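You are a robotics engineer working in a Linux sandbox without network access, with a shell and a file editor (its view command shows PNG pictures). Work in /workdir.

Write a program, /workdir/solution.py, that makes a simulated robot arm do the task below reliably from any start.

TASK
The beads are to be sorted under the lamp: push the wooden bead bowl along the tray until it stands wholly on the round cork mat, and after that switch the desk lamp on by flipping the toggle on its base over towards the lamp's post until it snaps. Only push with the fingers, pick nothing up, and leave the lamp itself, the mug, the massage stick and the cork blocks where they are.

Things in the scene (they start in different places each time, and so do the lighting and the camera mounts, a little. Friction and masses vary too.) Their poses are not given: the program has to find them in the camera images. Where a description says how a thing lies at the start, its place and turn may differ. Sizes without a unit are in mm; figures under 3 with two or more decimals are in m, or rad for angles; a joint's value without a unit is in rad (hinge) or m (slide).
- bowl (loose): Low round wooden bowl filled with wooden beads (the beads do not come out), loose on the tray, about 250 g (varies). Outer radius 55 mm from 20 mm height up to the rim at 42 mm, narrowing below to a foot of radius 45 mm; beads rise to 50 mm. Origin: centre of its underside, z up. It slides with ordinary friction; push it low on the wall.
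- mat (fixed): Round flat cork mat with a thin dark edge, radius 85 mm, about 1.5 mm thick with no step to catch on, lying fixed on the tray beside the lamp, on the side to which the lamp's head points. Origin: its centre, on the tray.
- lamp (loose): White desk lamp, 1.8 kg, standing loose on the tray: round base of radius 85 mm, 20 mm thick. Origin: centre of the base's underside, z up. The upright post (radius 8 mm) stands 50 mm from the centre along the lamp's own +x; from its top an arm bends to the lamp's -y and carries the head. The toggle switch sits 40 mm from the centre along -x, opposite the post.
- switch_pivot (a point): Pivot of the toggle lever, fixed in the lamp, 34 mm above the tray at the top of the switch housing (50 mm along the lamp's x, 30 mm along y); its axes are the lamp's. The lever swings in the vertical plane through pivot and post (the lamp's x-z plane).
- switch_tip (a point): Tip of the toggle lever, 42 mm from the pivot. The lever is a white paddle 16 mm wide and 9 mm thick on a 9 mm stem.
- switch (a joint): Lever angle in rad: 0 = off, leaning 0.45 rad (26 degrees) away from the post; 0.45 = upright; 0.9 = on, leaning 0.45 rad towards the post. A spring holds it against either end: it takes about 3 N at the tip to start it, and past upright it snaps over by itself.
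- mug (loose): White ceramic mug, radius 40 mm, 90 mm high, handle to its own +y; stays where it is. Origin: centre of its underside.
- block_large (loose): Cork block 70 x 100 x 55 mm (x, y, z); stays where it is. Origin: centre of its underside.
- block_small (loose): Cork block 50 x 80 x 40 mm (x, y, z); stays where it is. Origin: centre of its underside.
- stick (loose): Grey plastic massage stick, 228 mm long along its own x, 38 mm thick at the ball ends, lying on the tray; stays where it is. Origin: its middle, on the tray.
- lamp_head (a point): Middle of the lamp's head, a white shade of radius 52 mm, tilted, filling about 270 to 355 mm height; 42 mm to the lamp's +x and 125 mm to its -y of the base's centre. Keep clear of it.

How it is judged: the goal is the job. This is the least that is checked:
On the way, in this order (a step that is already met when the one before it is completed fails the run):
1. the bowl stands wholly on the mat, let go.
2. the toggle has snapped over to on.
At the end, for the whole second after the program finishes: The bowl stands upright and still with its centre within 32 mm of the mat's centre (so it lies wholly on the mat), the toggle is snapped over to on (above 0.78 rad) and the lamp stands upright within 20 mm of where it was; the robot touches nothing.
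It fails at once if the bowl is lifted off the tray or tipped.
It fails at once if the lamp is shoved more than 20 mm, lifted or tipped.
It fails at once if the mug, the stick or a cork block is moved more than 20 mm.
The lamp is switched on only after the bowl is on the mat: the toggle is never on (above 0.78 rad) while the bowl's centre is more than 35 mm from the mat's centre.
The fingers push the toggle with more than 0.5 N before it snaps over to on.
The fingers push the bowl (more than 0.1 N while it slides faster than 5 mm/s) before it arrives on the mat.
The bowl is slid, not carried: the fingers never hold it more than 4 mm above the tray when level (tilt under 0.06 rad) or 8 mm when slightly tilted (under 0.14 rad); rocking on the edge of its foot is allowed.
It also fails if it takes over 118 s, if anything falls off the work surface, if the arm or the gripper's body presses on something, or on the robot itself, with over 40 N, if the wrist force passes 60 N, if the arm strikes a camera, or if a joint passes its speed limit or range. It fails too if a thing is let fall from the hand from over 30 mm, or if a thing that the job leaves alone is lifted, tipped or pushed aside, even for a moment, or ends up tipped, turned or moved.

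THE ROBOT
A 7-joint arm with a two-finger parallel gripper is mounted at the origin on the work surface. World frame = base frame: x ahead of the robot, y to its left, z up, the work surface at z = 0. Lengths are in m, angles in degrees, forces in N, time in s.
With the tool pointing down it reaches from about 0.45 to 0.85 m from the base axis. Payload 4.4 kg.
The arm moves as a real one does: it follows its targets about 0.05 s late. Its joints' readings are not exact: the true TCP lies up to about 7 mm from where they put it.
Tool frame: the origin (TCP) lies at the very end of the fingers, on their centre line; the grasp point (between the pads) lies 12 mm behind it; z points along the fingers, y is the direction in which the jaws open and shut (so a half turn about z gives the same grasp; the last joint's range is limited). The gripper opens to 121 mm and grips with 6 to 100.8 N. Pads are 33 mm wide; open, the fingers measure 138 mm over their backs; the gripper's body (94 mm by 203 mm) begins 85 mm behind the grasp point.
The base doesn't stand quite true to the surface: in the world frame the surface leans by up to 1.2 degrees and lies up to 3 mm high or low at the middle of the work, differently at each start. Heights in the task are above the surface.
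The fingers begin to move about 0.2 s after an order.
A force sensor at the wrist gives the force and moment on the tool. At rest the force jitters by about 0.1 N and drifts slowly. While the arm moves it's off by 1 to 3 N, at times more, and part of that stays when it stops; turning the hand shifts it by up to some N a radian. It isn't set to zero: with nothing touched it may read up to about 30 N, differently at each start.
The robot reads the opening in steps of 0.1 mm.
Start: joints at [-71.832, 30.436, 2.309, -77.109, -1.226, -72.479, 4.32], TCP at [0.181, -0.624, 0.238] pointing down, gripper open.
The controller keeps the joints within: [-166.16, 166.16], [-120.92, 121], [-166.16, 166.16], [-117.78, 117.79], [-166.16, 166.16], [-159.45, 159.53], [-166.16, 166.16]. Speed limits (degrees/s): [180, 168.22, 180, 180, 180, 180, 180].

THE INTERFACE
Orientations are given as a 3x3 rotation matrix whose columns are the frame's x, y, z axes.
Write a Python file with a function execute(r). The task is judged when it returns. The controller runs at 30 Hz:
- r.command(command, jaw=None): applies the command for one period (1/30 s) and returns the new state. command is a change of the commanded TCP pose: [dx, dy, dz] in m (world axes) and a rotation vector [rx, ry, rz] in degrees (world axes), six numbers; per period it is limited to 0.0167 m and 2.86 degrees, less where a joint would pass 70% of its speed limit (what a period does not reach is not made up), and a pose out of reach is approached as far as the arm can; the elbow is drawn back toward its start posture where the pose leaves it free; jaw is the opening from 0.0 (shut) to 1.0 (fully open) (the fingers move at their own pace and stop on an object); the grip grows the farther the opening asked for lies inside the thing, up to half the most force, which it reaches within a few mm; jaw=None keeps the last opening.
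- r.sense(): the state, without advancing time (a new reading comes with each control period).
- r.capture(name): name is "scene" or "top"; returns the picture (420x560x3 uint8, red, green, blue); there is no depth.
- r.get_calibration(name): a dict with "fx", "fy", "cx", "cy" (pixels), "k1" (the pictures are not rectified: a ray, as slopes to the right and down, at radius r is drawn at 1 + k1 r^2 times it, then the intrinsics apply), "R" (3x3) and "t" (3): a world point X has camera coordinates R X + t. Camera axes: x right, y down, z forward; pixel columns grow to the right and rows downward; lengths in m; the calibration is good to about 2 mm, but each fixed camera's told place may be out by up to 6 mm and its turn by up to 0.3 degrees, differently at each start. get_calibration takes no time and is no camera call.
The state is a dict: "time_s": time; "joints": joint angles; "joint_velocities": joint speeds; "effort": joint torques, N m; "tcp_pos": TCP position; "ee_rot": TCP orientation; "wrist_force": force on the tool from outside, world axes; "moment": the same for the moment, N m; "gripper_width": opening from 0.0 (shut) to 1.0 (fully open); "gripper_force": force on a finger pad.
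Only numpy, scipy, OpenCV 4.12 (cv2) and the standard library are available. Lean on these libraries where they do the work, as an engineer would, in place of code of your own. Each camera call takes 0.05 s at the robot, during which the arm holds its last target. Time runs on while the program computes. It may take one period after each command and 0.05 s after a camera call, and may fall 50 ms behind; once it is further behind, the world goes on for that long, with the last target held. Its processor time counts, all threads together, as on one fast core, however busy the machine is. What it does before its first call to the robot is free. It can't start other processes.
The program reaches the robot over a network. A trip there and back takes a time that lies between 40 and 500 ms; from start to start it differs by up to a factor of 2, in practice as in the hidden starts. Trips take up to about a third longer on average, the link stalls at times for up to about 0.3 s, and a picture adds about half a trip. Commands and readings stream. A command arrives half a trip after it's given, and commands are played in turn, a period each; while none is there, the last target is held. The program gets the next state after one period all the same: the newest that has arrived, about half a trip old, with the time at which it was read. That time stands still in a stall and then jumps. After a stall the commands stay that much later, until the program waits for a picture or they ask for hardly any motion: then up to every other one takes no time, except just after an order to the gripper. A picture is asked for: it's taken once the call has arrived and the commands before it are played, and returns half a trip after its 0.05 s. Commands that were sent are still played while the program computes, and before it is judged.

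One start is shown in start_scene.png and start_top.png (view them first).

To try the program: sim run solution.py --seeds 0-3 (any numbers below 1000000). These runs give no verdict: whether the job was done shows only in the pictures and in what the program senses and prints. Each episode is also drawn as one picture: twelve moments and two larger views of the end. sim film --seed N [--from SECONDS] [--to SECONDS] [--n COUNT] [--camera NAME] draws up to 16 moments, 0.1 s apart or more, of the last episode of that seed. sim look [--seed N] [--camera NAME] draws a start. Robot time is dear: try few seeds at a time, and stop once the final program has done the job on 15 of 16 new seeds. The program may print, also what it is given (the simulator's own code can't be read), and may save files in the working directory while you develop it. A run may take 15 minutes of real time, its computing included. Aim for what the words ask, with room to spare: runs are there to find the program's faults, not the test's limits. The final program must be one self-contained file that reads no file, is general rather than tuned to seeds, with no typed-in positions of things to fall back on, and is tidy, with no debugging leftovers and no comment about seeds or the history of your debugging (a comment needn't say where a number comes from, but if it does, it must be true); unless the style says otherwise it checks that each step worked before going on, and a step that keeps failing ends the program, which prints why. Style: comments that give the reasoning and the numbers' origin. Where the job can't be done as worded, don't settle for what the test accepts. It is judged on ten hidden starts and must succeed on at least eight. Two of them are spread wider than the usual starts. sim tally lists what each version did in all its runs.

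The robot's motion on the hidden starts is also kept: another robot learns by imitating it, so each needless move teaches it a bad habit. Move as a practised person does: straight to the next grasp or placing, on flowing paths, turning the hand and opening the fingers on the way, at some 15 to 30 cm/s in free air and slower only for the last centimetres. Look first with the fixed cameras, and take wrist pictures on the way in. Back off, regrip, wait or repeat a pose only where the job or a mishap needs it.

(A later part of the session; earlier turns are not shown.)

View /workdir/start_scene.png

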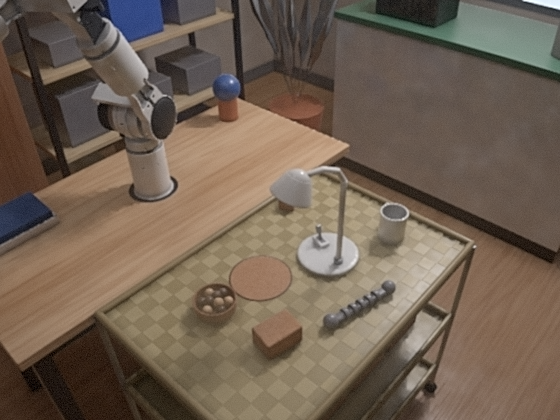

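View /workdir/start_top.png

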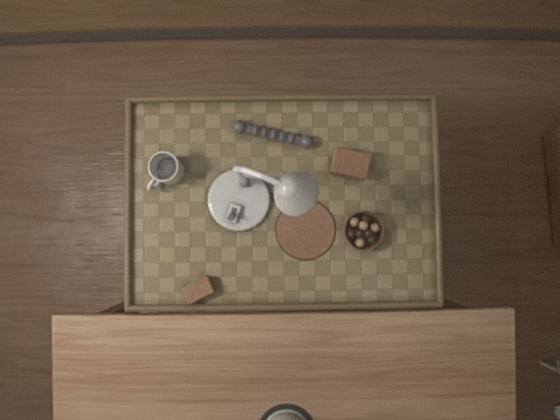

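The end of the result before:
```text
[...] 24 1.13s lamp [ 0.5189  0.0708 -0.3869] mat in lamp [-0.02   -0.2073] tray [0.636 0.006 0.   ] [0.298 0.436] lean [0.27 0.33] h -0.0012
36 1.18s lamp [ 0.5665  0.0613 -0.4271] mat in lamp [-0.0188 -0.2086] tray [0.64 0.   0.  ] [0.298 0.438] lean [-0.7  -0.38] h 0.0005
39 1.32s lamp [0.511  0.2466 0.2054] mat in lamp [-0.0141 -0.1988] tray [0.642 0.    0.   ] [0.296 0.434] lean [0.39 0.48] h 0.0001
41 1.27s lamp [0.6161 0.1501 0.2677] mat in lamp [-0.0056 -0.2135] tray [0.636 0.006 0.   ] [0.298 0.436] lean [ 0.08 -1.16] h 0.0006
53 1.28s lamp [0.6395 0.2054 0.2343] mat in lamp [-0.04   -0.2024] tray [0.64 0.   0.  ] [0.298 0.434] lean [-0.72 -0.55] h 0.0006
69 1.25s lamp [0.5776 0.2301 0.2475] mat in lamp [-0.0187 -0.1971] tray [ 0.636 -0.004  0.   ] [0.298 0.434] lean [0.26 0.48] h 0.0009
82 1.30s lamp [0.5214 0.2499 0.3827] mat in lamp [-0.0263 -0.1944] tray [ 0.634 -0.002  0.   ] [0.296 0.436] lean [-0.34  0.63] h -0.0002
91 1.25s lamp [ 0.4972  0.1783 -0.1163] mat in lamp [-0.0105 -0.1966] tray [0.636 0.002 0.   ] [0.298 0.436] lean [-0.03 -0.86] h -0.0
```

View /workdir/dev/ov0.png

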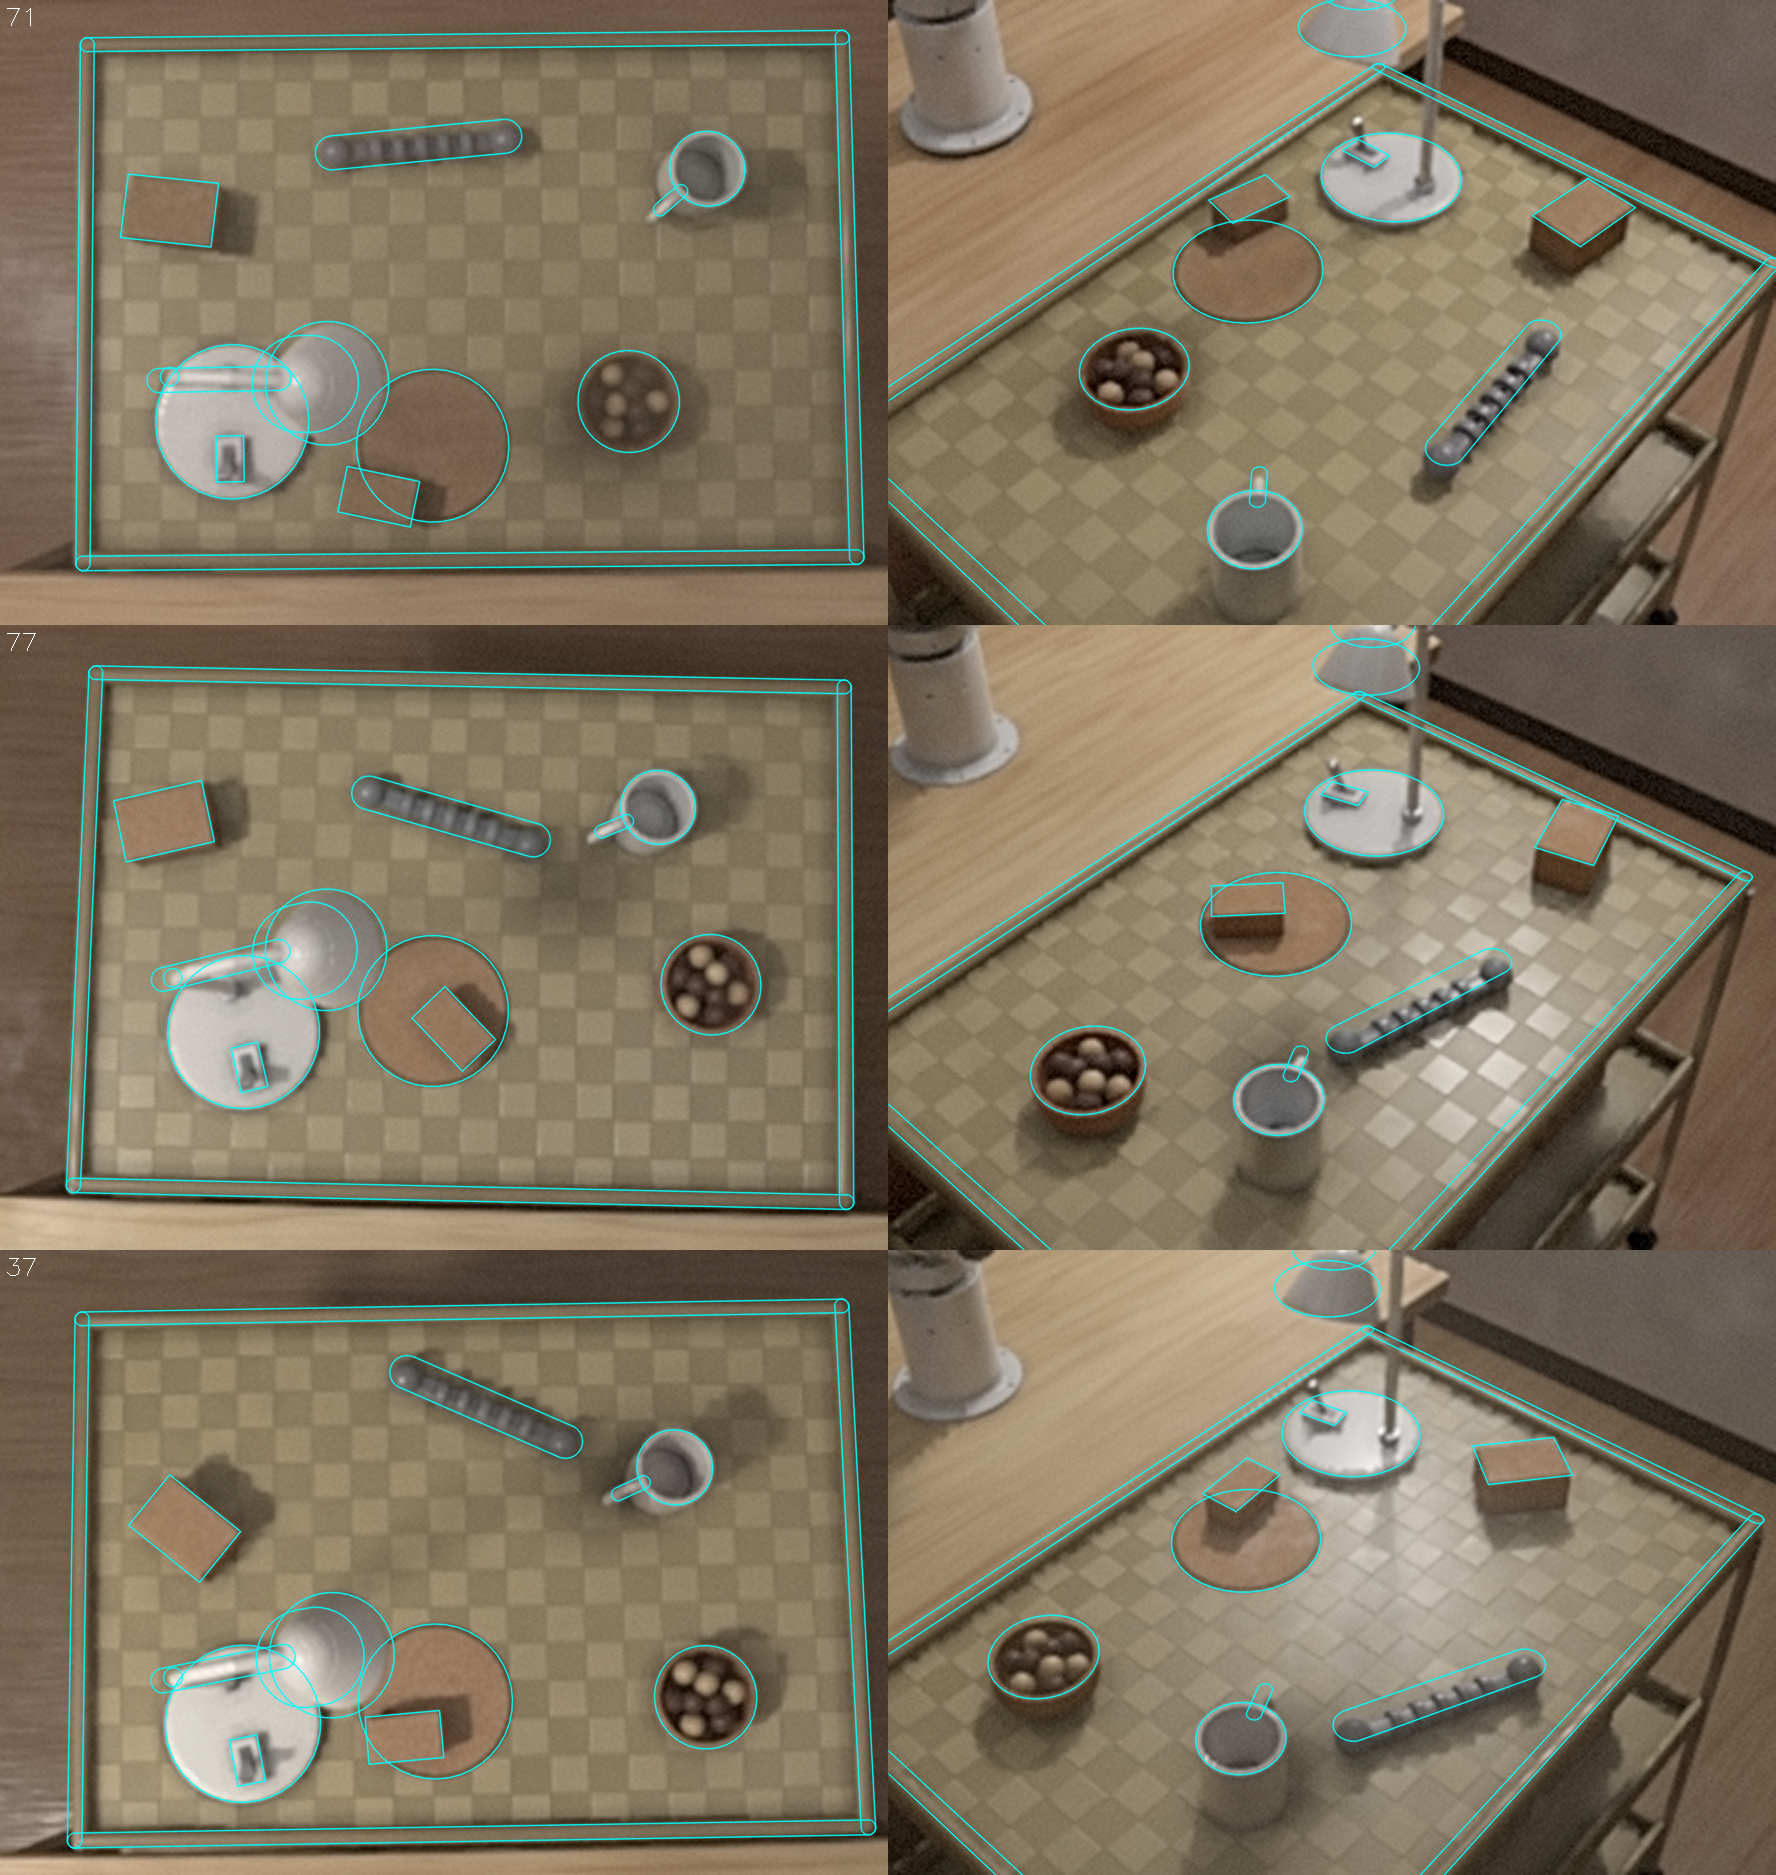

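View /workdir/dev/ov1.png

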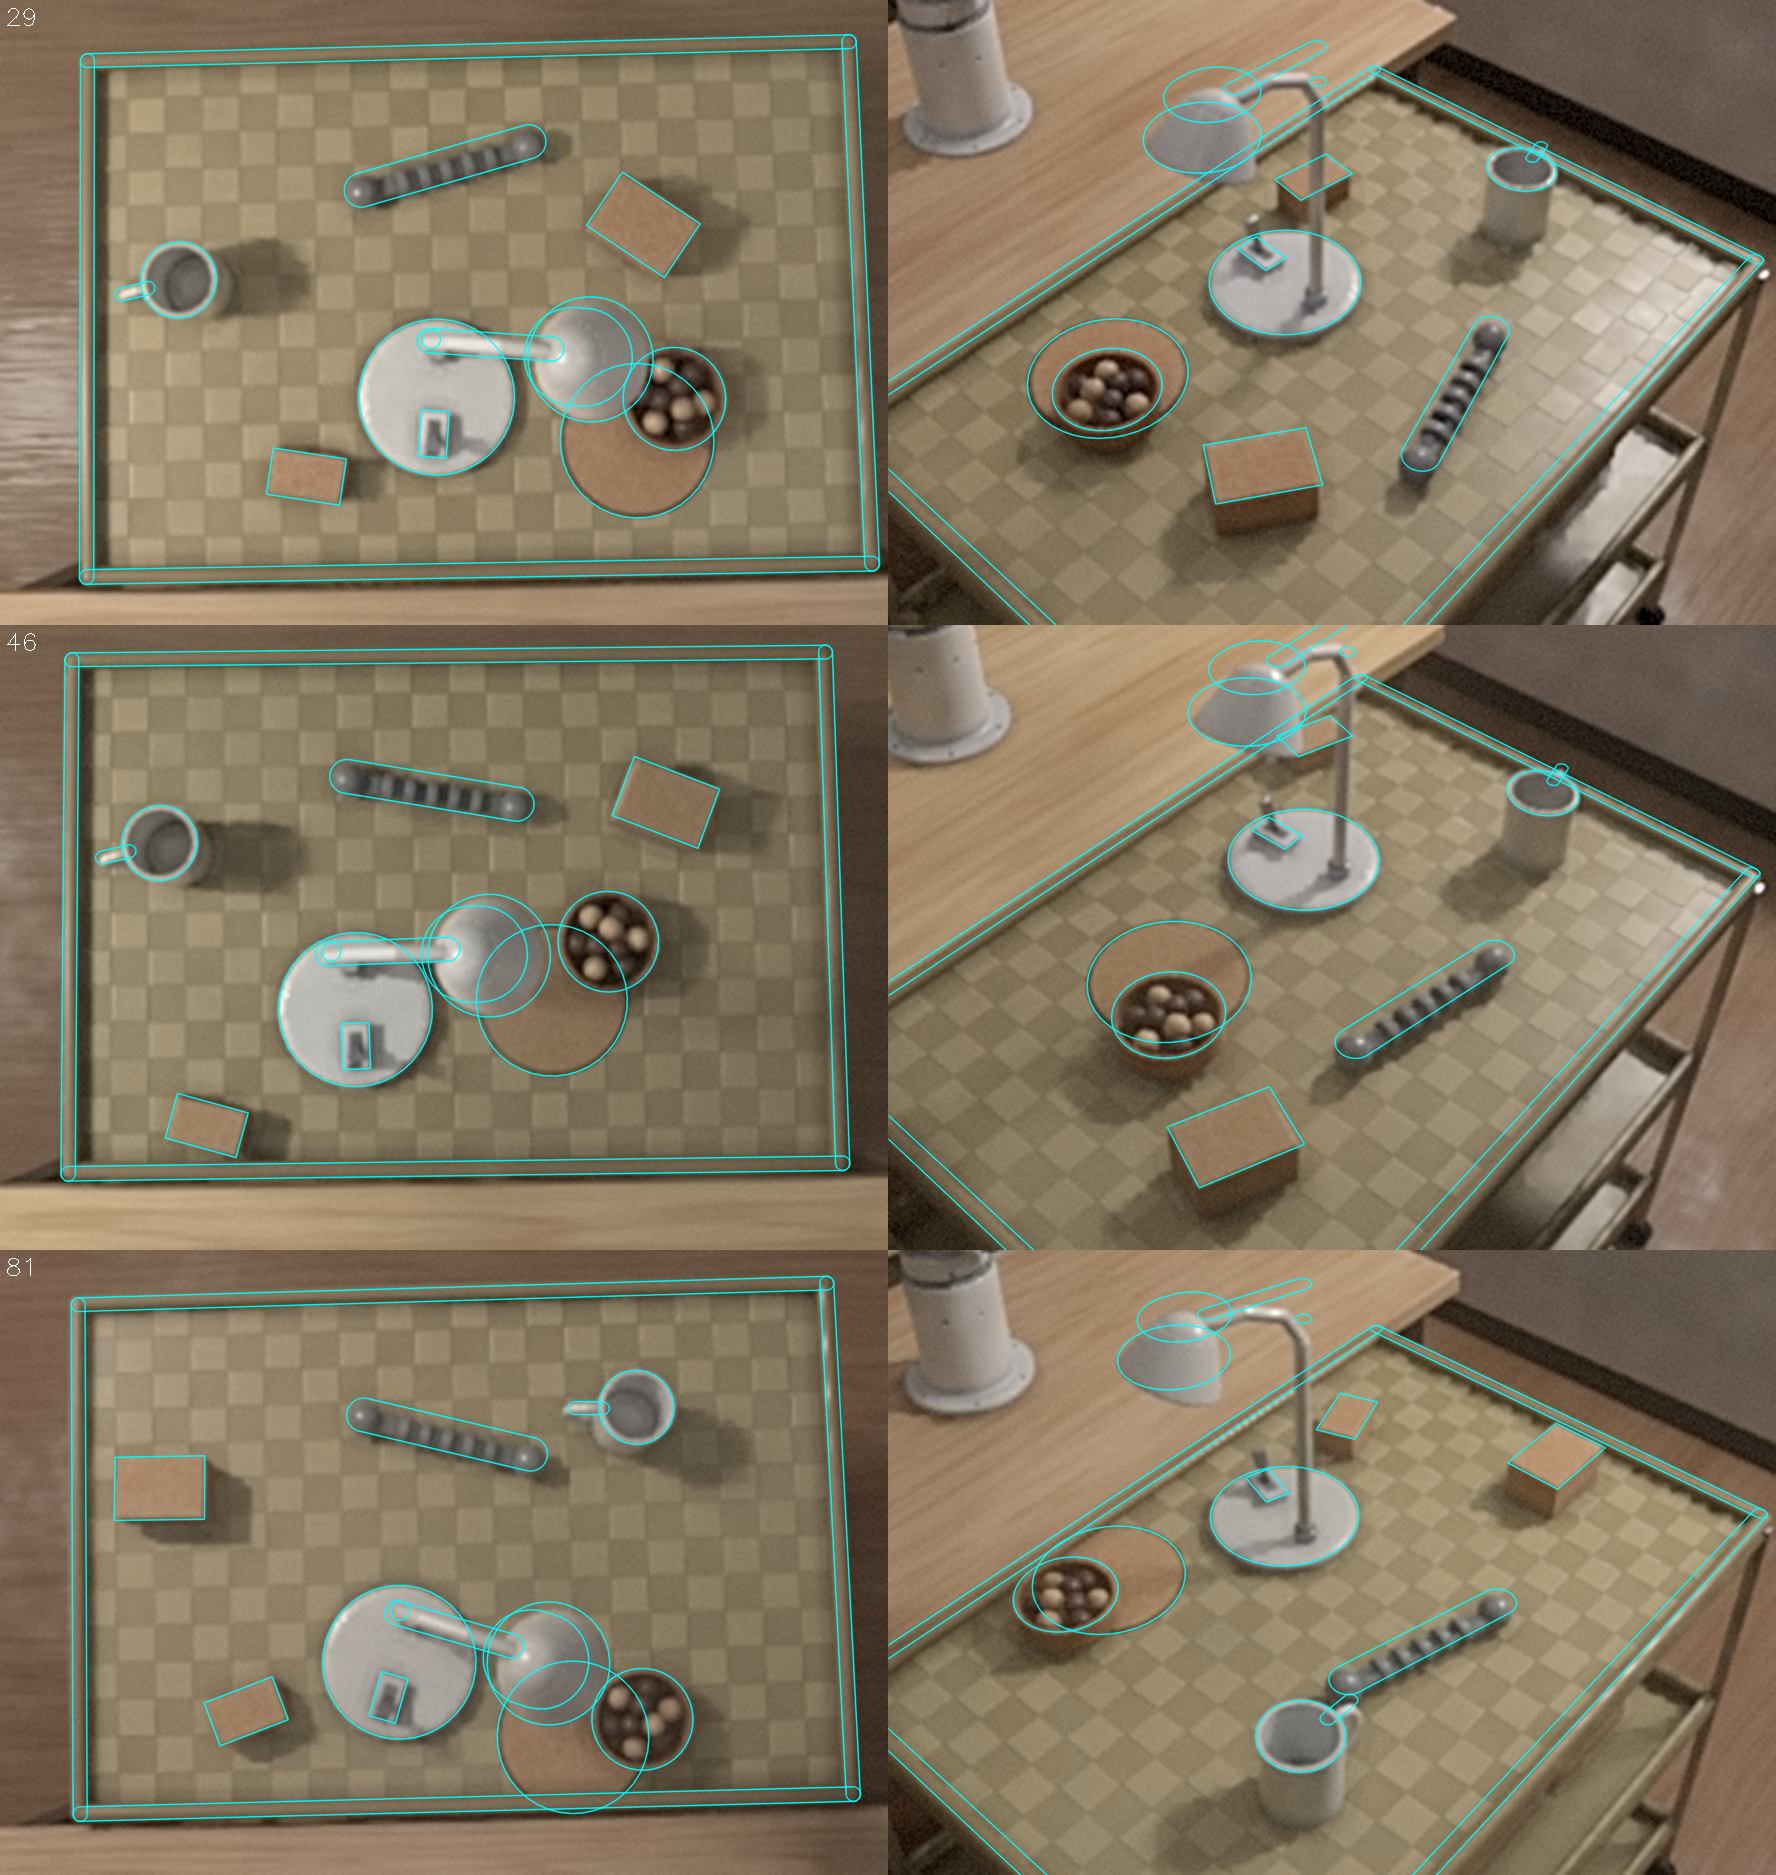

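```bash
cd /workdir; python3 - <<'E'
s=open('dev/p1.py').read()
s=s.replace("(0, 0.050, 0, 0.015, 0.007, 0.010, 0.082)","(0, 0.055, 0, 0.020, 0.007, 0.010, 0.082)")
s=s.replace("from scipy.optimize import","from scipy.ndimage import gaussian_filter1d\nfrom scipy.optimize import")
s=s.replace("from scipy.spatial.transform import Rotation\n","from scipy.spatial.transform import Rotation\nfrom scipy.special import comb\n")
open('dev/p1.py','w').write(s)
E
cat > dev/p2.py <<'E'


# ---------------------------------------------------------------- the robot's shape

# A hand state is (x, y, z of the TCP, yaw of the tool's x, lean x, lean y, finger gap).
# The lean is the angle by which the wrist tips from the upright towards x and y.
YAW, LEAN, GAP = 3, slice(4, 6), 6
FULL_GAP = 0.121
PAD_HALF = 0.0165
DOWN = np.diag([1.0, -1.0, -1.0])

# Links, fitted to logged joint angles and TCP poses.
SHOULDER_HEIGHT, UPPER_ARM, FOREARM, HAND_LENGTH = 0.287, 0.521, 0.400, 0.376
FOREARM_ASIDE, WRIST_ASIDE = 0.0124, 0.0504

# The robot as spheres. Sizes that the task does not give were measured in the pictures.
FINGER_SPHERES = np.array([(x, side, -z, 0.003 + 0.04 * z)      # y is the side, +1 or -1
                           for side in (-1, 1) for z in (0.003, 0.02, 0.045, 0.075, 0.095)
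                           for x in (-0.0135, 0, 0.0135)])
BODY_SPHERES = np.array([(x, y, -z, 0.012) for x in (-0.02, 0.02) for z in (0.112, 0.165, 0.22)
                         for y in np.linspace(-0.092, 0.092, 7)]
                        + [(-0.045, 0, -0.12, 0.025)]                   # camera bracket
                        + [(0, 0, -z, 0.03) for z in (0.255, 0.29, 0.325)])     # neck
MOTOR_STATIONS = np.array([0.01, 0.04, 0.07, 0.10])     # along joint 6's axis
FOREARM_STATIONS = np.array([0.05, 0.11, 0.17, 0.23, 0.29])
COUNTS = [len(FINGER_SPHERES), len(BODY_SPHERES), len(MOTOR_STATIONS), len(FOREARM_STATIONS)]
RADII = np.r_[FINGER_SPHERES[:, 3], BODY_SPHERES[:, 3], np.repeat([0.05, 0.055], COUNTS[2:])]
# Cameras and arm disagree by about 10 mm. Motor and forearm need more, as the
# controller lets the elbow stray from the upright plane that the model assumes.
MARGINS = np.repeat([0.016, 0.025, 0.035, 0.035], COUNTS)


def axes(states):
    """Tool orientation matrices of hand states."""
    flat = states.reshape(-1, 7)
    turn = (Rotation.from_rotvec(stack(-flat[:, 5], flat[:, 4], 0.0))
            * Rotation.from_rotvec(stack(0.0, 0.0, flat[:, YAW])))
    return (turn.as_matrix() @ DOWN).reshape(states.shape[:-1] + (3, 3))


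def heading_vector(angle):
    return stack(np.cos(angle), np.sin(angle))


def leaning(heading, ahead, left):
    """The lean (x, y) made of parts along a heading and to its left."""
    return place(stack(0.0, 0.0, heading), stack(ahead, left, 0.0))[..., :2]


def posture(states):
    """Sphere centres of hand states, and how far (rad) four joints are past their comfort."""
    tool, tcp = axes(states), states[..., :3]
    local = np.vstack([FINGER_SPHERES, BODY_SPHERES])[:, :3] * np.ones(states.shape[:-1] + (1, 1))
    local[..., :COUNTS[0], 1] *= states[..., None, GAP] / 2 + FINGER_SPHERES[:, 3]
    hand = tcp[..., None, :] + local @ np.swapaxes(tool, -1, -2)

    # The controller keeps joint 3 near zero, so the arm bends in an upright plane. The
    # forearm ends beside the hand's axis, in a direction found by a few substitutions.
    wrist = tcp - HAND_LENGTH * tool[..., 2]
    motor = unit(np.cross((0, 0, 1), wrist))
    for _ in range(3):
        end = wrist + WRIST_ASIDE * motor
        out, up = np.hypot(end[..., 0], end[..., 1]), end[..., 2] - SHOULDER_HEIGHT
        bearing = np.arctan2(end[..., 1], end[..., 0]) - FOREARM_ASIDE / out
        cosine = (out ** 2 + up ** 2 - UPPER_ARM ** 2 - FOREARM ** 2) / (2 * UPPER_ARM * FOREARM)
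        bend = np.arccos(np.clip(cosine, -1, 1))
        slope = np.arctan2(up, out) - np.arctan2(UPPER_ARM * np.sin(bend),
                                                 FOREARM + UPPER_ARM * np.cos(bend))
        forearm = stack(np.cos(slope) * np.cos(bearing), np.cos(slope) * np.sin(bearing),
                        np.sin(slope))
        motor = unit(np.cross(forearm, tool[..., 2]))
    centres = np.concatenate(
        [hand, wrist[..., None, :] + MOTOR_STATIONS[:, None] * motor[..., None, :],
         end[..., None, :] - FOREARM_STATIONS[:, None] * forearm[..., None, :]], axis=-2)
    strain = stack(bend - np.radians(111),      # joint 4 ends at 117.8 degrees
                   cosine - np.cos(np.radians(25)),     # arm stretched out
                   np.radians(25) - np.arccos((forearm * tool[..., 2]).sum(axis=-1)),  # wrist too
                   np.abs(bearing - states[..., YAW]) - np.radians(150))    # joint 7 ends at 166
    return centres, np.maximum(strain, 0)


def clearances(states, prisms):
    """Room between each sphere and the things or the tray's floor, and the joints' strain."""
    centres, strain = posture(states)
    room = np.minimum(solid_distance(prisms, centres.astype(np.float32)), centres[..., 2])
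    return room - RADII, strain


def crowding(states, prisms):
    """Residuals (m) for a batch of paths: margins not kept, and joints strained."""
    room, strain = clearances(states, prisms)
    short = np.maximum(MARGINS - room, 0)
    worst = [part.max(axis=-1) for part in np.split(short, np.cumsum(COUNTS)[:-1], axis=-1)]
    return np.concatenate([part.reshape(len(states), -1)
                           for part in (*worst, 0.1 * short, 0.3 * strain)], axis=1)


def passable(states, prisms):
    """A path may use up 60% of the margins and 5 degrees of the joints' reserve."""
    room, strain = clearances(states, prisms)
    return (room > 0.4 * MARGINS).all() and strain.max() < np.radians(5)


def optimise(residuals, start, scale, low=-np.inf, high=np.inf):
    """Least squares for a function that takes a whole batch of parameter vectors."""
    def at(z):
        return residuals(start + z[None] * scale)[0]

    def jacobian(z):
        values = residuals(start + (z + 0.002 * np.eye(len(z) + 1, len(z))) * scale)
        return (values[:-1] - values[-1]).T / 0.002

    fit = least_squares(at, np.zeros(len(start)), jacobian, ftol=0.01, max_nfev=25,
                        bounds=((low - start) / scale, (high - start) / scale))
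    return start + fit.x * scale, fit.cost


def bezier(controls, u):
    n = controls.shape[-2] - 1
    k = np.arange(n + 1)
    return (comb(n, k) * u[:, None] ** k * (1 - u[:, None]) ** (n - k)) @ controls


def ramp(u, begin, end):
    u = np.clip((u - begin) / (end - begin), 0, 1)
    return u * u * (3 - 2 * u)


def arc_length(points):
    steps = np.linalg.norm(np.diff(points, axis=-2), axis=-1)
    return np.cumsum(np.concatenate([0 * steps[..., :1], steps], axis=-1), axis=-1)


# ---------------------------------------------------------------- planning

ON_MAT = MAT_RADIUS - BOWL_RADIUS   # farthest that the two centres may lie apart
BOWL_MARGIN = 0.020
RUN_UP = 0.018      # the fingers come down this far behind the bowl


def plan_transit(a, b, leave, arrive, prisms):
    """A flowing path through free air between two hand states. It starts and ends roughly
    along the given vectors, and bends and leans where the things are in the way."""
    def path(x, u):
        ends = np.ones((len(x), 1, 1))
        controls = np.concatenate([ends * a[:3], x[:, :12].reshape(-1, 4, 3), ends * b[:3]], 1)
        states = a + (b - a) * (0.5 * u + 0.5 * ramp(u, 0, 1))[:, None] * ends
        states[..., :3] = bezier(controls, u)
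        states[..., YAW:GAP] += x[:, None, 12:] * np.sin(np.pi * u)[:, None] ** 2
        states[..., GAP] = a[GAP] + (b[GAP] - a[GAP]) * ramp(u, 0.2, 0.7)
        return states

    first, last = a[:3] + leave, b[:3] - arrive
    plain = np.r_[np.linspace(first, last, 4).ravel(), 0, 0, 0]
    weights = np.r_[[0.10] * 3, [0.03] * 6, [0.10] * 3, [0.01] * 3]
    # If the direct way is shut, try from a bow towards the robot, then from one over the top.
    for bow in ((0, 0, 0), (-0.12, 0, 0.03), (0, 0, 0.30)):
        x, _ = optimise(lambda x: np.hstack([crowding(path(x, np.linspace(0.05, 0.95, 19)), prisms),
                                             weights * (x - plain)]),
                        plain + np.r_[0, 0, 0, bow, bow, np.zeros(6)],
                        np.r_[[0.05] * 12, [0.3] * 3])
        states = path(x[None], np.linspace(0, 1, 101))[0]
        # At its two ends a path is meant to be close to things; there it must only not touch.
        if passable(states[8:-8], prisms) and clearances(states[4:], prisms)[0].min() > 0:
            return states
    raise Stop("the hand has no free way between the things")


def seat(states):
    """From the TCP to the centre of a bowl that touches both fingers' leading edges, which
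    are on the tool's -x side. Returns it with the height of those edges' ends over the TCP."""
    tool = axes(states)
    edge, chord = -PAD_HALF * tool[..., 0], states[..., GAP, None] * tool[..., :2, 1]
    ahead = unit(stack(chord[..., 1], -chord[..., 0]))
    depth = np.sqrt(BOWL_RADIUS ** 2 - (chord ** 2).sum(axis=-1) / 4)
    # Fingers that lean over the bowl meet it at the rim, some 14 mm above their ends.
    depth += 0.014 * np.maximum(-(tool[..., :2, 2] * ahead).sum(axis=-1), 0)
    return edge[..., :2] + depth[..., None] * ahead, edge[..., 2]


def bowl_room(centres, prisms):
    return np.min([plan_distance(p, centres[..., 0], centres[..., 1])
                   for p in prisms if p[6] < 0.05], axis=0) - BOWL_RADIUS


def plan_push(scene):
    """Hand states that push the bowl onto the mat, and the bowl's places on the way.

    Left to itself the push is straight and ends on the mat's centre, with the hand leaning
    back from the lamp's shade. Things in the way bend the path, move the goal off centre
    and change how the hand is held."""
    bowl, mat = scene.poses["bowl"][:2], scene.poses["mat"][:2]
    prisms = scene.prisms(without=["bowl"])
    direction = np.arctan2(*(mat - bowl)[::-1]) % (2 * np.pi)
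    direction -= 2 * np.pi * (direction > 1.5 * np.pi)      # keeps joint 7 on one side
    length = np.linalg.norm(mat - bowl)
    # Rows: preferred value, lowest, highest, step size, cost of straying (m per unit).
    table = np.array(
        [(0, -0.03, 0.03, 0.01, 0.15)] * 2          # goal's offset from the mat's centre
        + [(0, -0.4, 0.4, 0.05, 0.02)] * 4          # offsets of the curve's control points
        # The hand's turn from the path, at the start and at the end. The bowl stays
        # seated while that is within the contacts' angle, 0.58 rad at a 60 mm gap.
        + [(0, -0.3, 0.3, 0.2, 0.02)] * 2
        + [(-0.26, -0.6, 0.25, 0.2, 0.01)] * 2      # lean ahead
        + [(0, -0.2, 0.2, 0.2, 0.02)] * 2           # lean aside: both fingers must stay low
        + [(0.060, 0.055, 0.090, 0.02, 0.1),        # gap
           (0.028, 0.024, 0.034, 0.01, 0.5)])       # height: the wall is upright from 20 to 42 mm
    plain, low, high, scale, weights = table.T

    def push(x, u):
        goal = mat + x[:, :2]
        controls = np.linspace(bowl, goal, 4, axis=1)
        controls[:, 1:3] += x[:, 2:6].reshape(-1, 2, 2)
        centres, tangent = bezier(controls, u), bezier(np.diff(controls, axis=1), u)
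        along = place((0, 0, -direction), stack(tangent[..., 0], tangent[..., 1], 0.0))
        course = direction + np.unwrap(np.arctan2(along[..., 1], along[..., 0]))
        turn, ahead, left = (x[:, [i]] * (1 - u) + x[:, [i + 1]] * u for i in (6, 8, 10))
        states = np.zeros(course.shape + (7,))
        states[..., YAW], states[..., GAP] = course + turn - np.pi, x[:, [12]]
        states[..., LEAN] = leaning(course + turn, ahead, left)
        to_bowl, edge_height = seat(states)
        states[..., :2], states[..., 2] = centres - to_bowl, x[:, [13]] - edge_height
        before = states[:, :1].copy()
        before[..., :2] -= RUN_UP * heading_vector(course[:, :1])
        before[..., 2] += 0.004
        return np.concatenate([before, states], axis=1), centres, course

    def wanted_room(centres):   # a bowl that starts close to a thing needs some way to get clear
        return np.minimum(BOWL_MARGIN, bowl_room(bowl, prisms) + 0.2 * arc_length(centres))

    def residuals(x):
        states, centres, course = push(x, np.linspace(0, 1, 25))
        short = np.maximum(wanted_room(centres) - bowl_room(centres, prisms), 0)
        # Room to a thing and room to the mat's edge count alike, so a narrow place is halved.
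        off = np.maximum(np.linalg.norm(x[:, :2], axis=1) - (ON_MAT - BOWL_MARGIN), 0)
        sharp = np.maximum(np.abs(np.diff(course)) - np.diff(arc_length(centres)) / 0.06, 0)
        return np.hstack([crowding(states[:, np.r_[0, 1:26:3]], prisms), 0.3 * short,
                          3 * stack(short.max(axis=1), off), 0.1 * sharp, weights * (x - plain)])

    plans = []
    for bow in (0, 1, -1):      # straight first; round either side if that is tight
        aside = bow * min(0.5 * length + 0.02, 0.15) * heading_vector(direction + np.pi / 2)
        x, cost = optimise(residuals, plain + np.r_[0, 0, aside, aside, np.zeros(8)],
                           scale, low, high)
        states, centres, _ = (part[0] for part in push(x[None], np.linspace(0, 1, 101)))
        room = bowl_room(centres, prisms)
        if room[5:].min() > 0.0015 and np.linalg.norm(x[:2]) < ON_MAT - 0.0015 \
                and passable(states, prisms):
            plans.append((cost, bow, states, centres))
            if room.min() > 0.5 * BOWL_MARGIN or bow == 0 and room.argmin() > 85:
                break
    if not plans:
        raise Stop("the bowl cannot be pushed wholly onto the mat without moving another thing")
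    return min(plans)[2:]


# The stroke over the toggle is measured along the lamp's x from the expected first touch:
# the lever's tip, 18.3 mm before the pivot and 72 mm high, less half the paddle's 9 mm.
TOUCH_X, TOUCH_Z = PIVOT_X - 0.0183 - 0.0045, 0.072
STROKE_START, STROKE_LIMIT = -0.022, 0.035
# The lever is upright after 18 mm. It lies against its other stop, and the fingers would
# shove the lamp, after 28 mm or more.
STROKE_UPRIGHT, STROKE_OVER = 0.018, 0.023


def plan_stroke(scene, gap, depth):
    """Hand states for the toggle, and their places along the stroke. The nearly shut fingers
    push edge on, `depth` below the lever's tip, so the hand's narrow side faces the post."""
    lamp, prisms = scene.poses["lamp"], scene.prisms()

    def stroke(x, s):
        states = np.zeros((len(x), len(s), 7))
        states[..., YAW], states[..., GAP] = lamp[2] + x[:, :1], gap
        states[..., LEAN] = leaning(lamp[2], x[:, 1:2], x[:, 2:3])
        tool = axes(states)
        # Rising with the tip's arc keeps friction from pressing the lever against its stop.
        rise = np.interp(s, (-0.006, 0.008, 0.018), (-0.003, 0.0035, 0.005))
        states[..., :3] = (place(lamp, stack(TOUCH_X + s, 0.0, TOUCH_Z + rise))
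                           - PAD_HALF * tool[..., 0] + depth * tool[..., 2])
        return states

    # Turn from the lamp's x, lean ahead, lean aside.
    plain, weights = np.array([0, -0.08, 0]), np.array([0.02, 0.015, 0.008])
    probes = np.array([STROKE_START, 0, STROKE_OVER + 0.005])
    x, _ = optimise(lambda x: np.hstack([crowding(stroke(x, probes), prisms),
                                         weights * (x - plain)]),
                    plain, 0.2, np.array([-0.3, -0.17, -0.4]), np.array([0.3, 0.25, 0.4]))
    if not passable(stroke(x[None], probes)[0], prisms):
        raise Stop("the hand cannot reach the toggle without touching something else")
    return stroke(x[None], np.arange(STROKE_START, STROKE_LIMIT, 0.001))[0]


def with_lever(scene):
    return np.vstack([scene.prisms(), prisms_at(scene.poses["lamp"], [LEVER_OFF])])


def way_to_push(scene, now, push):
    """From wherever the hand is, down behind the bowl."""
    ahead = np.r_[unit(push[1, :2] - push[0, :2]), 0]
    if now[2] > 0.12:       # high above the things
        leave = 0.2 * (push[0, :3] - now[:3]) * (1, 1, 0.3)
    else:
        leave = np.r_[0.04 * heading_vector(now[YAW]), 0.04]
    return plan_transit(now, push[0], leave, 0.02 * ahead - (0, 0, 0.045), with_lever(scene))


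def way_to_stroke(scene, now, stroke):
    """Back and up from the bowl, round the shade, and level onto the stroke's line."""
    leave = np.r_[0.03 * heading_vector(now[YAW]), 0.05]
    arrive = np.r_[0.03 * heading_vector(scene.poses["lamp"][2]), -0.015]
    return plan_transit(now, stroke[0], leave, arrive, with_lever(scene))
E
cat > dev/tplan.py <<'E'
from tp import *
import os
S=importlib.import_module(sys.argv[1]);ims=[]
def getscene(s):
    f=f'/workdir/dev/data/c{s}.pkl'
    if not os.path.exists(f):
        d=pickle.load(open(f'/workdir/dev/data/s{s}.pkl','rb'));sc=S.survey([S.View(Fake(d),n) for n in('top','scene')]);pickle.dump(sc.__dict__,open(f,'wb'))
    sc=S.Scene();sc.__dict__=pickle.load(open(f,'rb'));return sc
now=np.array([.181,-.624,.238,np.arctan2(-.96,.279),0,0,.121])
def summ(st,pr):
    r,x=S.clearances(st,pr);return '[%s|%.0f]'%(' '.join('%.0f'%(1000*p.min()) for p in np.split(r,np.cumsum(S.COUNTS)[:-1],-1)),np.degrees(x.max()))
def plan(sc,s,verbose=True):
    m=np.full((330,460,3),255,np.uint8);px=lambda p:(S.stack(230-p[...,1]*500,490-p[...,0]*500)*16).astype(np.int32)
    for p in list(sc.prisms())+[(*sc.poses['mat'],0,0,.085,0,0.001)]:
        a=np.linspace(0,2*np.pi,41)+.01;pts=S.stack(np.sign(np.cos(a))*p[3]+p[5]*np.cos(a),np.sign(np.sin(a))*p[4]+p[5]*np.sin(a),p[7])
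        cv2.polylines(m,[px(S.place(p[:3],pts))],True,(0,0,0),1,cv2.LINE_AA,4)
    cv2.putText(m,str(s),(25,45),0,.6,(0,0,255));o=[s];t=[time.process_time()];ok='ok'
    def L(st,c): cv2.polylines(m,[px(st)],False,c,1,cv2.LINE_AA,4)
    try:
        push,cen=S.plan_push(sc);t.append(time.process_time());pr=sc.prisms(without=['bowl']);L(cen,(0,0,255));L(cen[-1]+S.ring(.055,0,30)[0][:,:2],(0,0,255));L(push,(0,160,0))
        hd=push[:,3]+np.pi;ln=S.place(S.stack(0,0,-hd),S.stack(push[:,4],push[:,5],0))
        o+=['off %.0f room %.0f'%(1000*np.linalg.norm(cen[-1]-sc.poses['mat'][:2]),1000*S.bowl_room(cen,pr).min()),summ(push,pr),'lean',np.degrees(ln[[0,-1],:2]).round().astype(int).tolist(),'g%.0f'%(push[0,6]*1000)]
        st=S.plan_stroke(sc,.006,.016);t.append(time.process_time());o+=['str',summ(st[:50],sc.prisms()),np.degrees([st[0,3]-sc.poses['lamp'][2],*S.place((0,0,-sc.poses['lamp'][2]),[*st[0,4:6],0])[:2]]).round().astype(int).tolist()]
        w=S.way_to_push(sc,now,push);t.append(time.process_time());L(w,(255,0,0));o+=['w1',summ(w,S.with_lever(sc))]
        sc.poses['bowl']=np.r_[cen[-1],0]
        w=S.way_to_stroke(sc,push[-1],st);t.append(time.process_time());L(w,(255,0,0));L(st,(0,160,0));o+=['w2',summ(w[8:],S.with_lever(sc)),'z%.2f'%w[:,2].max()]
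    except S.Stop as e: o.append(str(e));t.append(time.process_time());ok=str(e)
    if verbose or ok!='ok': print(*o,np.diff(t).round(2))
    return m,ok,np.diff(t)
if __name__=='__main__':
  for s in sys.argv[2:]: ims.append(plan(getscene(s),s)[0])
  while len(ims)%4: ims.append(ims[0]*0)
  cv2.imwrite('/workdir/dev/z.png',np.vstack([np.hstack(ims[i:i+4]) for i in range(0,len(ims),4)]))
E
cat dev/p1.py dev/p2.py > dev/p12.py; OPENBLAS_NUM_THREADS=1 python3 dev/tplan.py p12 71 77 37 29 46 81 59 76 58 0 1 2 3 6 7 10 14 17 19 24 36 39 41 53 69 82 91
```

View /workdir/dev/z.png

```text
71 off 23 room 7 [20 84 82 118|0] lean [[-15, 0], [-15, 0]] g60 str [19 37 80 136|0] [0, 2, 9] w1 [17 84 285 317|0] w2 [14 23 34 77|0] z0.15 [0.07 0.03 0.02 0.25]
77 the bowl cannot be pushed wholly onto the mat without moving another thing [0.3]
37 the bowl cannot be pushed wholly onto the mat without moving another thing [0.33]
29 off 0 room 75 [20 30 45 58|0] lean [[-15, 0], [-15, 0]] g60 str [20 25 55 109|0] [-2, 10, 10] w1 [17 64 115 97|0] w2 [13 24 33 81|0] z0.11 [0.02 0.07 0.02 0.28]
46 off 0 room 74 [18 60 74 80|0] lean [[-15, 0], [-15, 0]] g60 str [20 26 55 108|0] [-3, 10, 10] w1 [17 64 171 128|0] w2 [20 24 66 109|0] z0.14 [0.01 0.03 0.02 0.21]
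81 off 11 room 19 [20 62 55 87|0] lean [[-15, 0], [-15, 0]] g60 str [20 32 99 140|0] [0, 7, 20] w1 [17 86 133 151|0] w2 [20 22 37 74|0] z0.23 [0.09 0.06 0.03 0.33]
59 off 0 room 81 [20 105 100 156|0] lean [[-15, 0], [-15, 0]] g60 str [19 36 97 153|0] [0, -5, 0] w1 [17 86 310 341|0] w2 [17 23 99 152|0] z0.08 [0.02 0.01 0.03 0.13]
76 off 9 room 20 [20 49 48 81|0] lean [[-15, 0], [-15, 0]] g60 str [19 36 95 139|0] [0, 6, 19] w1 [17 86 253 215|0] w2 [14 23 54 96|0] z0.16 [0.08 0.04 0.04 0.46]
58 off 0 room 53 [20 68 59 108|0] lean [[-15, 0], [-15, 0]] g60 str [19 36 100 159|0] [0, -5, 0] w1 [17 82 308 310|0] w2 [17 24 91 138|0] z0.12 [0.02 0.01 0.03 0.15]
0 off 2 room 20 [20 25 75 123|0] lean [[-15, 0], [-15, 0]] g60 str [20 26 71 128|0] [-1, 2, 4] w1 [17 86 292 308|0] w2 [17 23 86 138|0] z0.08 [0.08 0.07 0.02 0.14]
1 off 0 room 51 [20 67 101 150|0] lean [[-15, 0], [-15, 0]] g60 str [15 26 77 124|0] [-1, -1, 0] w1 [17 86 316 340|0] w2 [15 25 88 146|0] z0.07 [0.01 0.06 0.04 0.1 ]
2 off 0 room 49 [20 61 78 120|0] lean [[-15, 0], [-15, 0]] g60 str [18 25 63 121|0] [-3, 4, 5] w1 [17 86 302 312|0] w2 [17 24 82 130|0] z0.09 [0.01 0.04 0.02 0.11]
3 off 0 room 31 [16 91 108 156|0] lean [[-15, 0], [-16, 0]] g60 the hand cannot reach the toggle without touching something else [0.08 0.04]
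6 off 18 room 12 [20 96 77 116|0] lean [[-15, 0], [-15, 0]] g60 str [19 36 79 136|0] [0, 2, 8] w1 [17 86 316 339|0] w2 [18 23 34 79|0] z0.13 [0.06 0.03 0.02 0.23]
7 off 12 room 17 [13 72 69 126|0] lean [[4, -1], [-15, -1]] g75 str [19 34 87 146|0] [0, -1, 4] w1 [13 84 302 334|0] w2 [21 24 102 158|0] z0.14 [0.11 0.05 0.02 0.17]
10 off 0 room 43 [15 90 89 149|0] lean [[1, 5], [-15, 0]] g63 str [19 36 98 157|0] [0, -5, 0] w1 [15 85 290 340|0] w2 [18 24 113 170|0] z0.07 [0.08 0.01 0.03 0.15]
14 off 27 room 2 [16 69 29 89|2] lean [[-13, -3], [-2, -3]] g60 str [19 32 82 141|0] [0, 0, 5] w1 [16 88 218 130|0] w2 [21 23 60 121|0] z0.14 [0.16 0.06 0.05 0.19]
17 the bowl cannot be pushed wholly onto the mat without moving another thing [0.23]
19 off 1 room 20 [20 25 77 130|0] lean [[-15, 0], [-15, 0]] g60 str [20 29 84 142|0] [0, -2, 1] w1 [17 86 296 308|0] w2 [17 23 92 143|0] z0.09 [0.07 0.08 0.02 0.2 ]
24 off 7 room 20 [16 34 35 61|0] lean [[-15, 0], [-15, 0]] g60 str [19 42 93 139|0] [0, 4, 16] w1 [16 75 270 158|0] w2 [12 23 63 89|0] z0.22 [0.1  0.04 0.02 0.35]
36 off 1 room 29 [11 34 35 58|0] lean [[-14, 0], [-16, 0]] g60 str [19 37 83 139|0] [0, 1, 8] w1 [15 25 104 65|0] w2 [21 24 74 102|0] z0.16 [0.36 0.05 0.11 0.42]
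39 off 10 room 20 [20 76 78 117|0] lean [[-15, 0], [-15, 0]] g60 str [20 27 64 121|0] [0, 6, 8] w1 [17 86 316 327|0] w2 [16 23 36 85|0] z0.09 [0.11 0.06 0.03 0.33]
41 off 0 room 20 [20 26 85 137|0] lean [[-15, 0], [-15, 0]] g60 str [19 30 88 137|0] [0, -3, -1] w1 [17 85 226 265|0] w2 [17 23 93 152|0] z0.07 [0.08 0.05 0.03 0.21]
53 off 1 room 41 [16 31 96 148|0] lean [[-9, -1], [-15, 0]] g65 str [19 36 95 149|0] [0, -5, 0] w1 [14 39 141 149|0] w2 [18 37 117 175|0] z0.07 [0.23 0.01 0.13 0.11]
69 off 0 room 41 [15 51 79 135|0] lean [[1, 5], [-15, 0]] g64 str [20 26 80 134|0] [-1, -1, -1] w1 [15 85 310 347|0] w2 [19 24 102 155|0] z0.09 [0.09 0.04 0.02 0.13]
82 the bowl cannot be pushed wholly onto the mat without moving another thing [0.39]
91 the bowl cannot be pushed wholly onto the mat without moving another thing [0.16]
```

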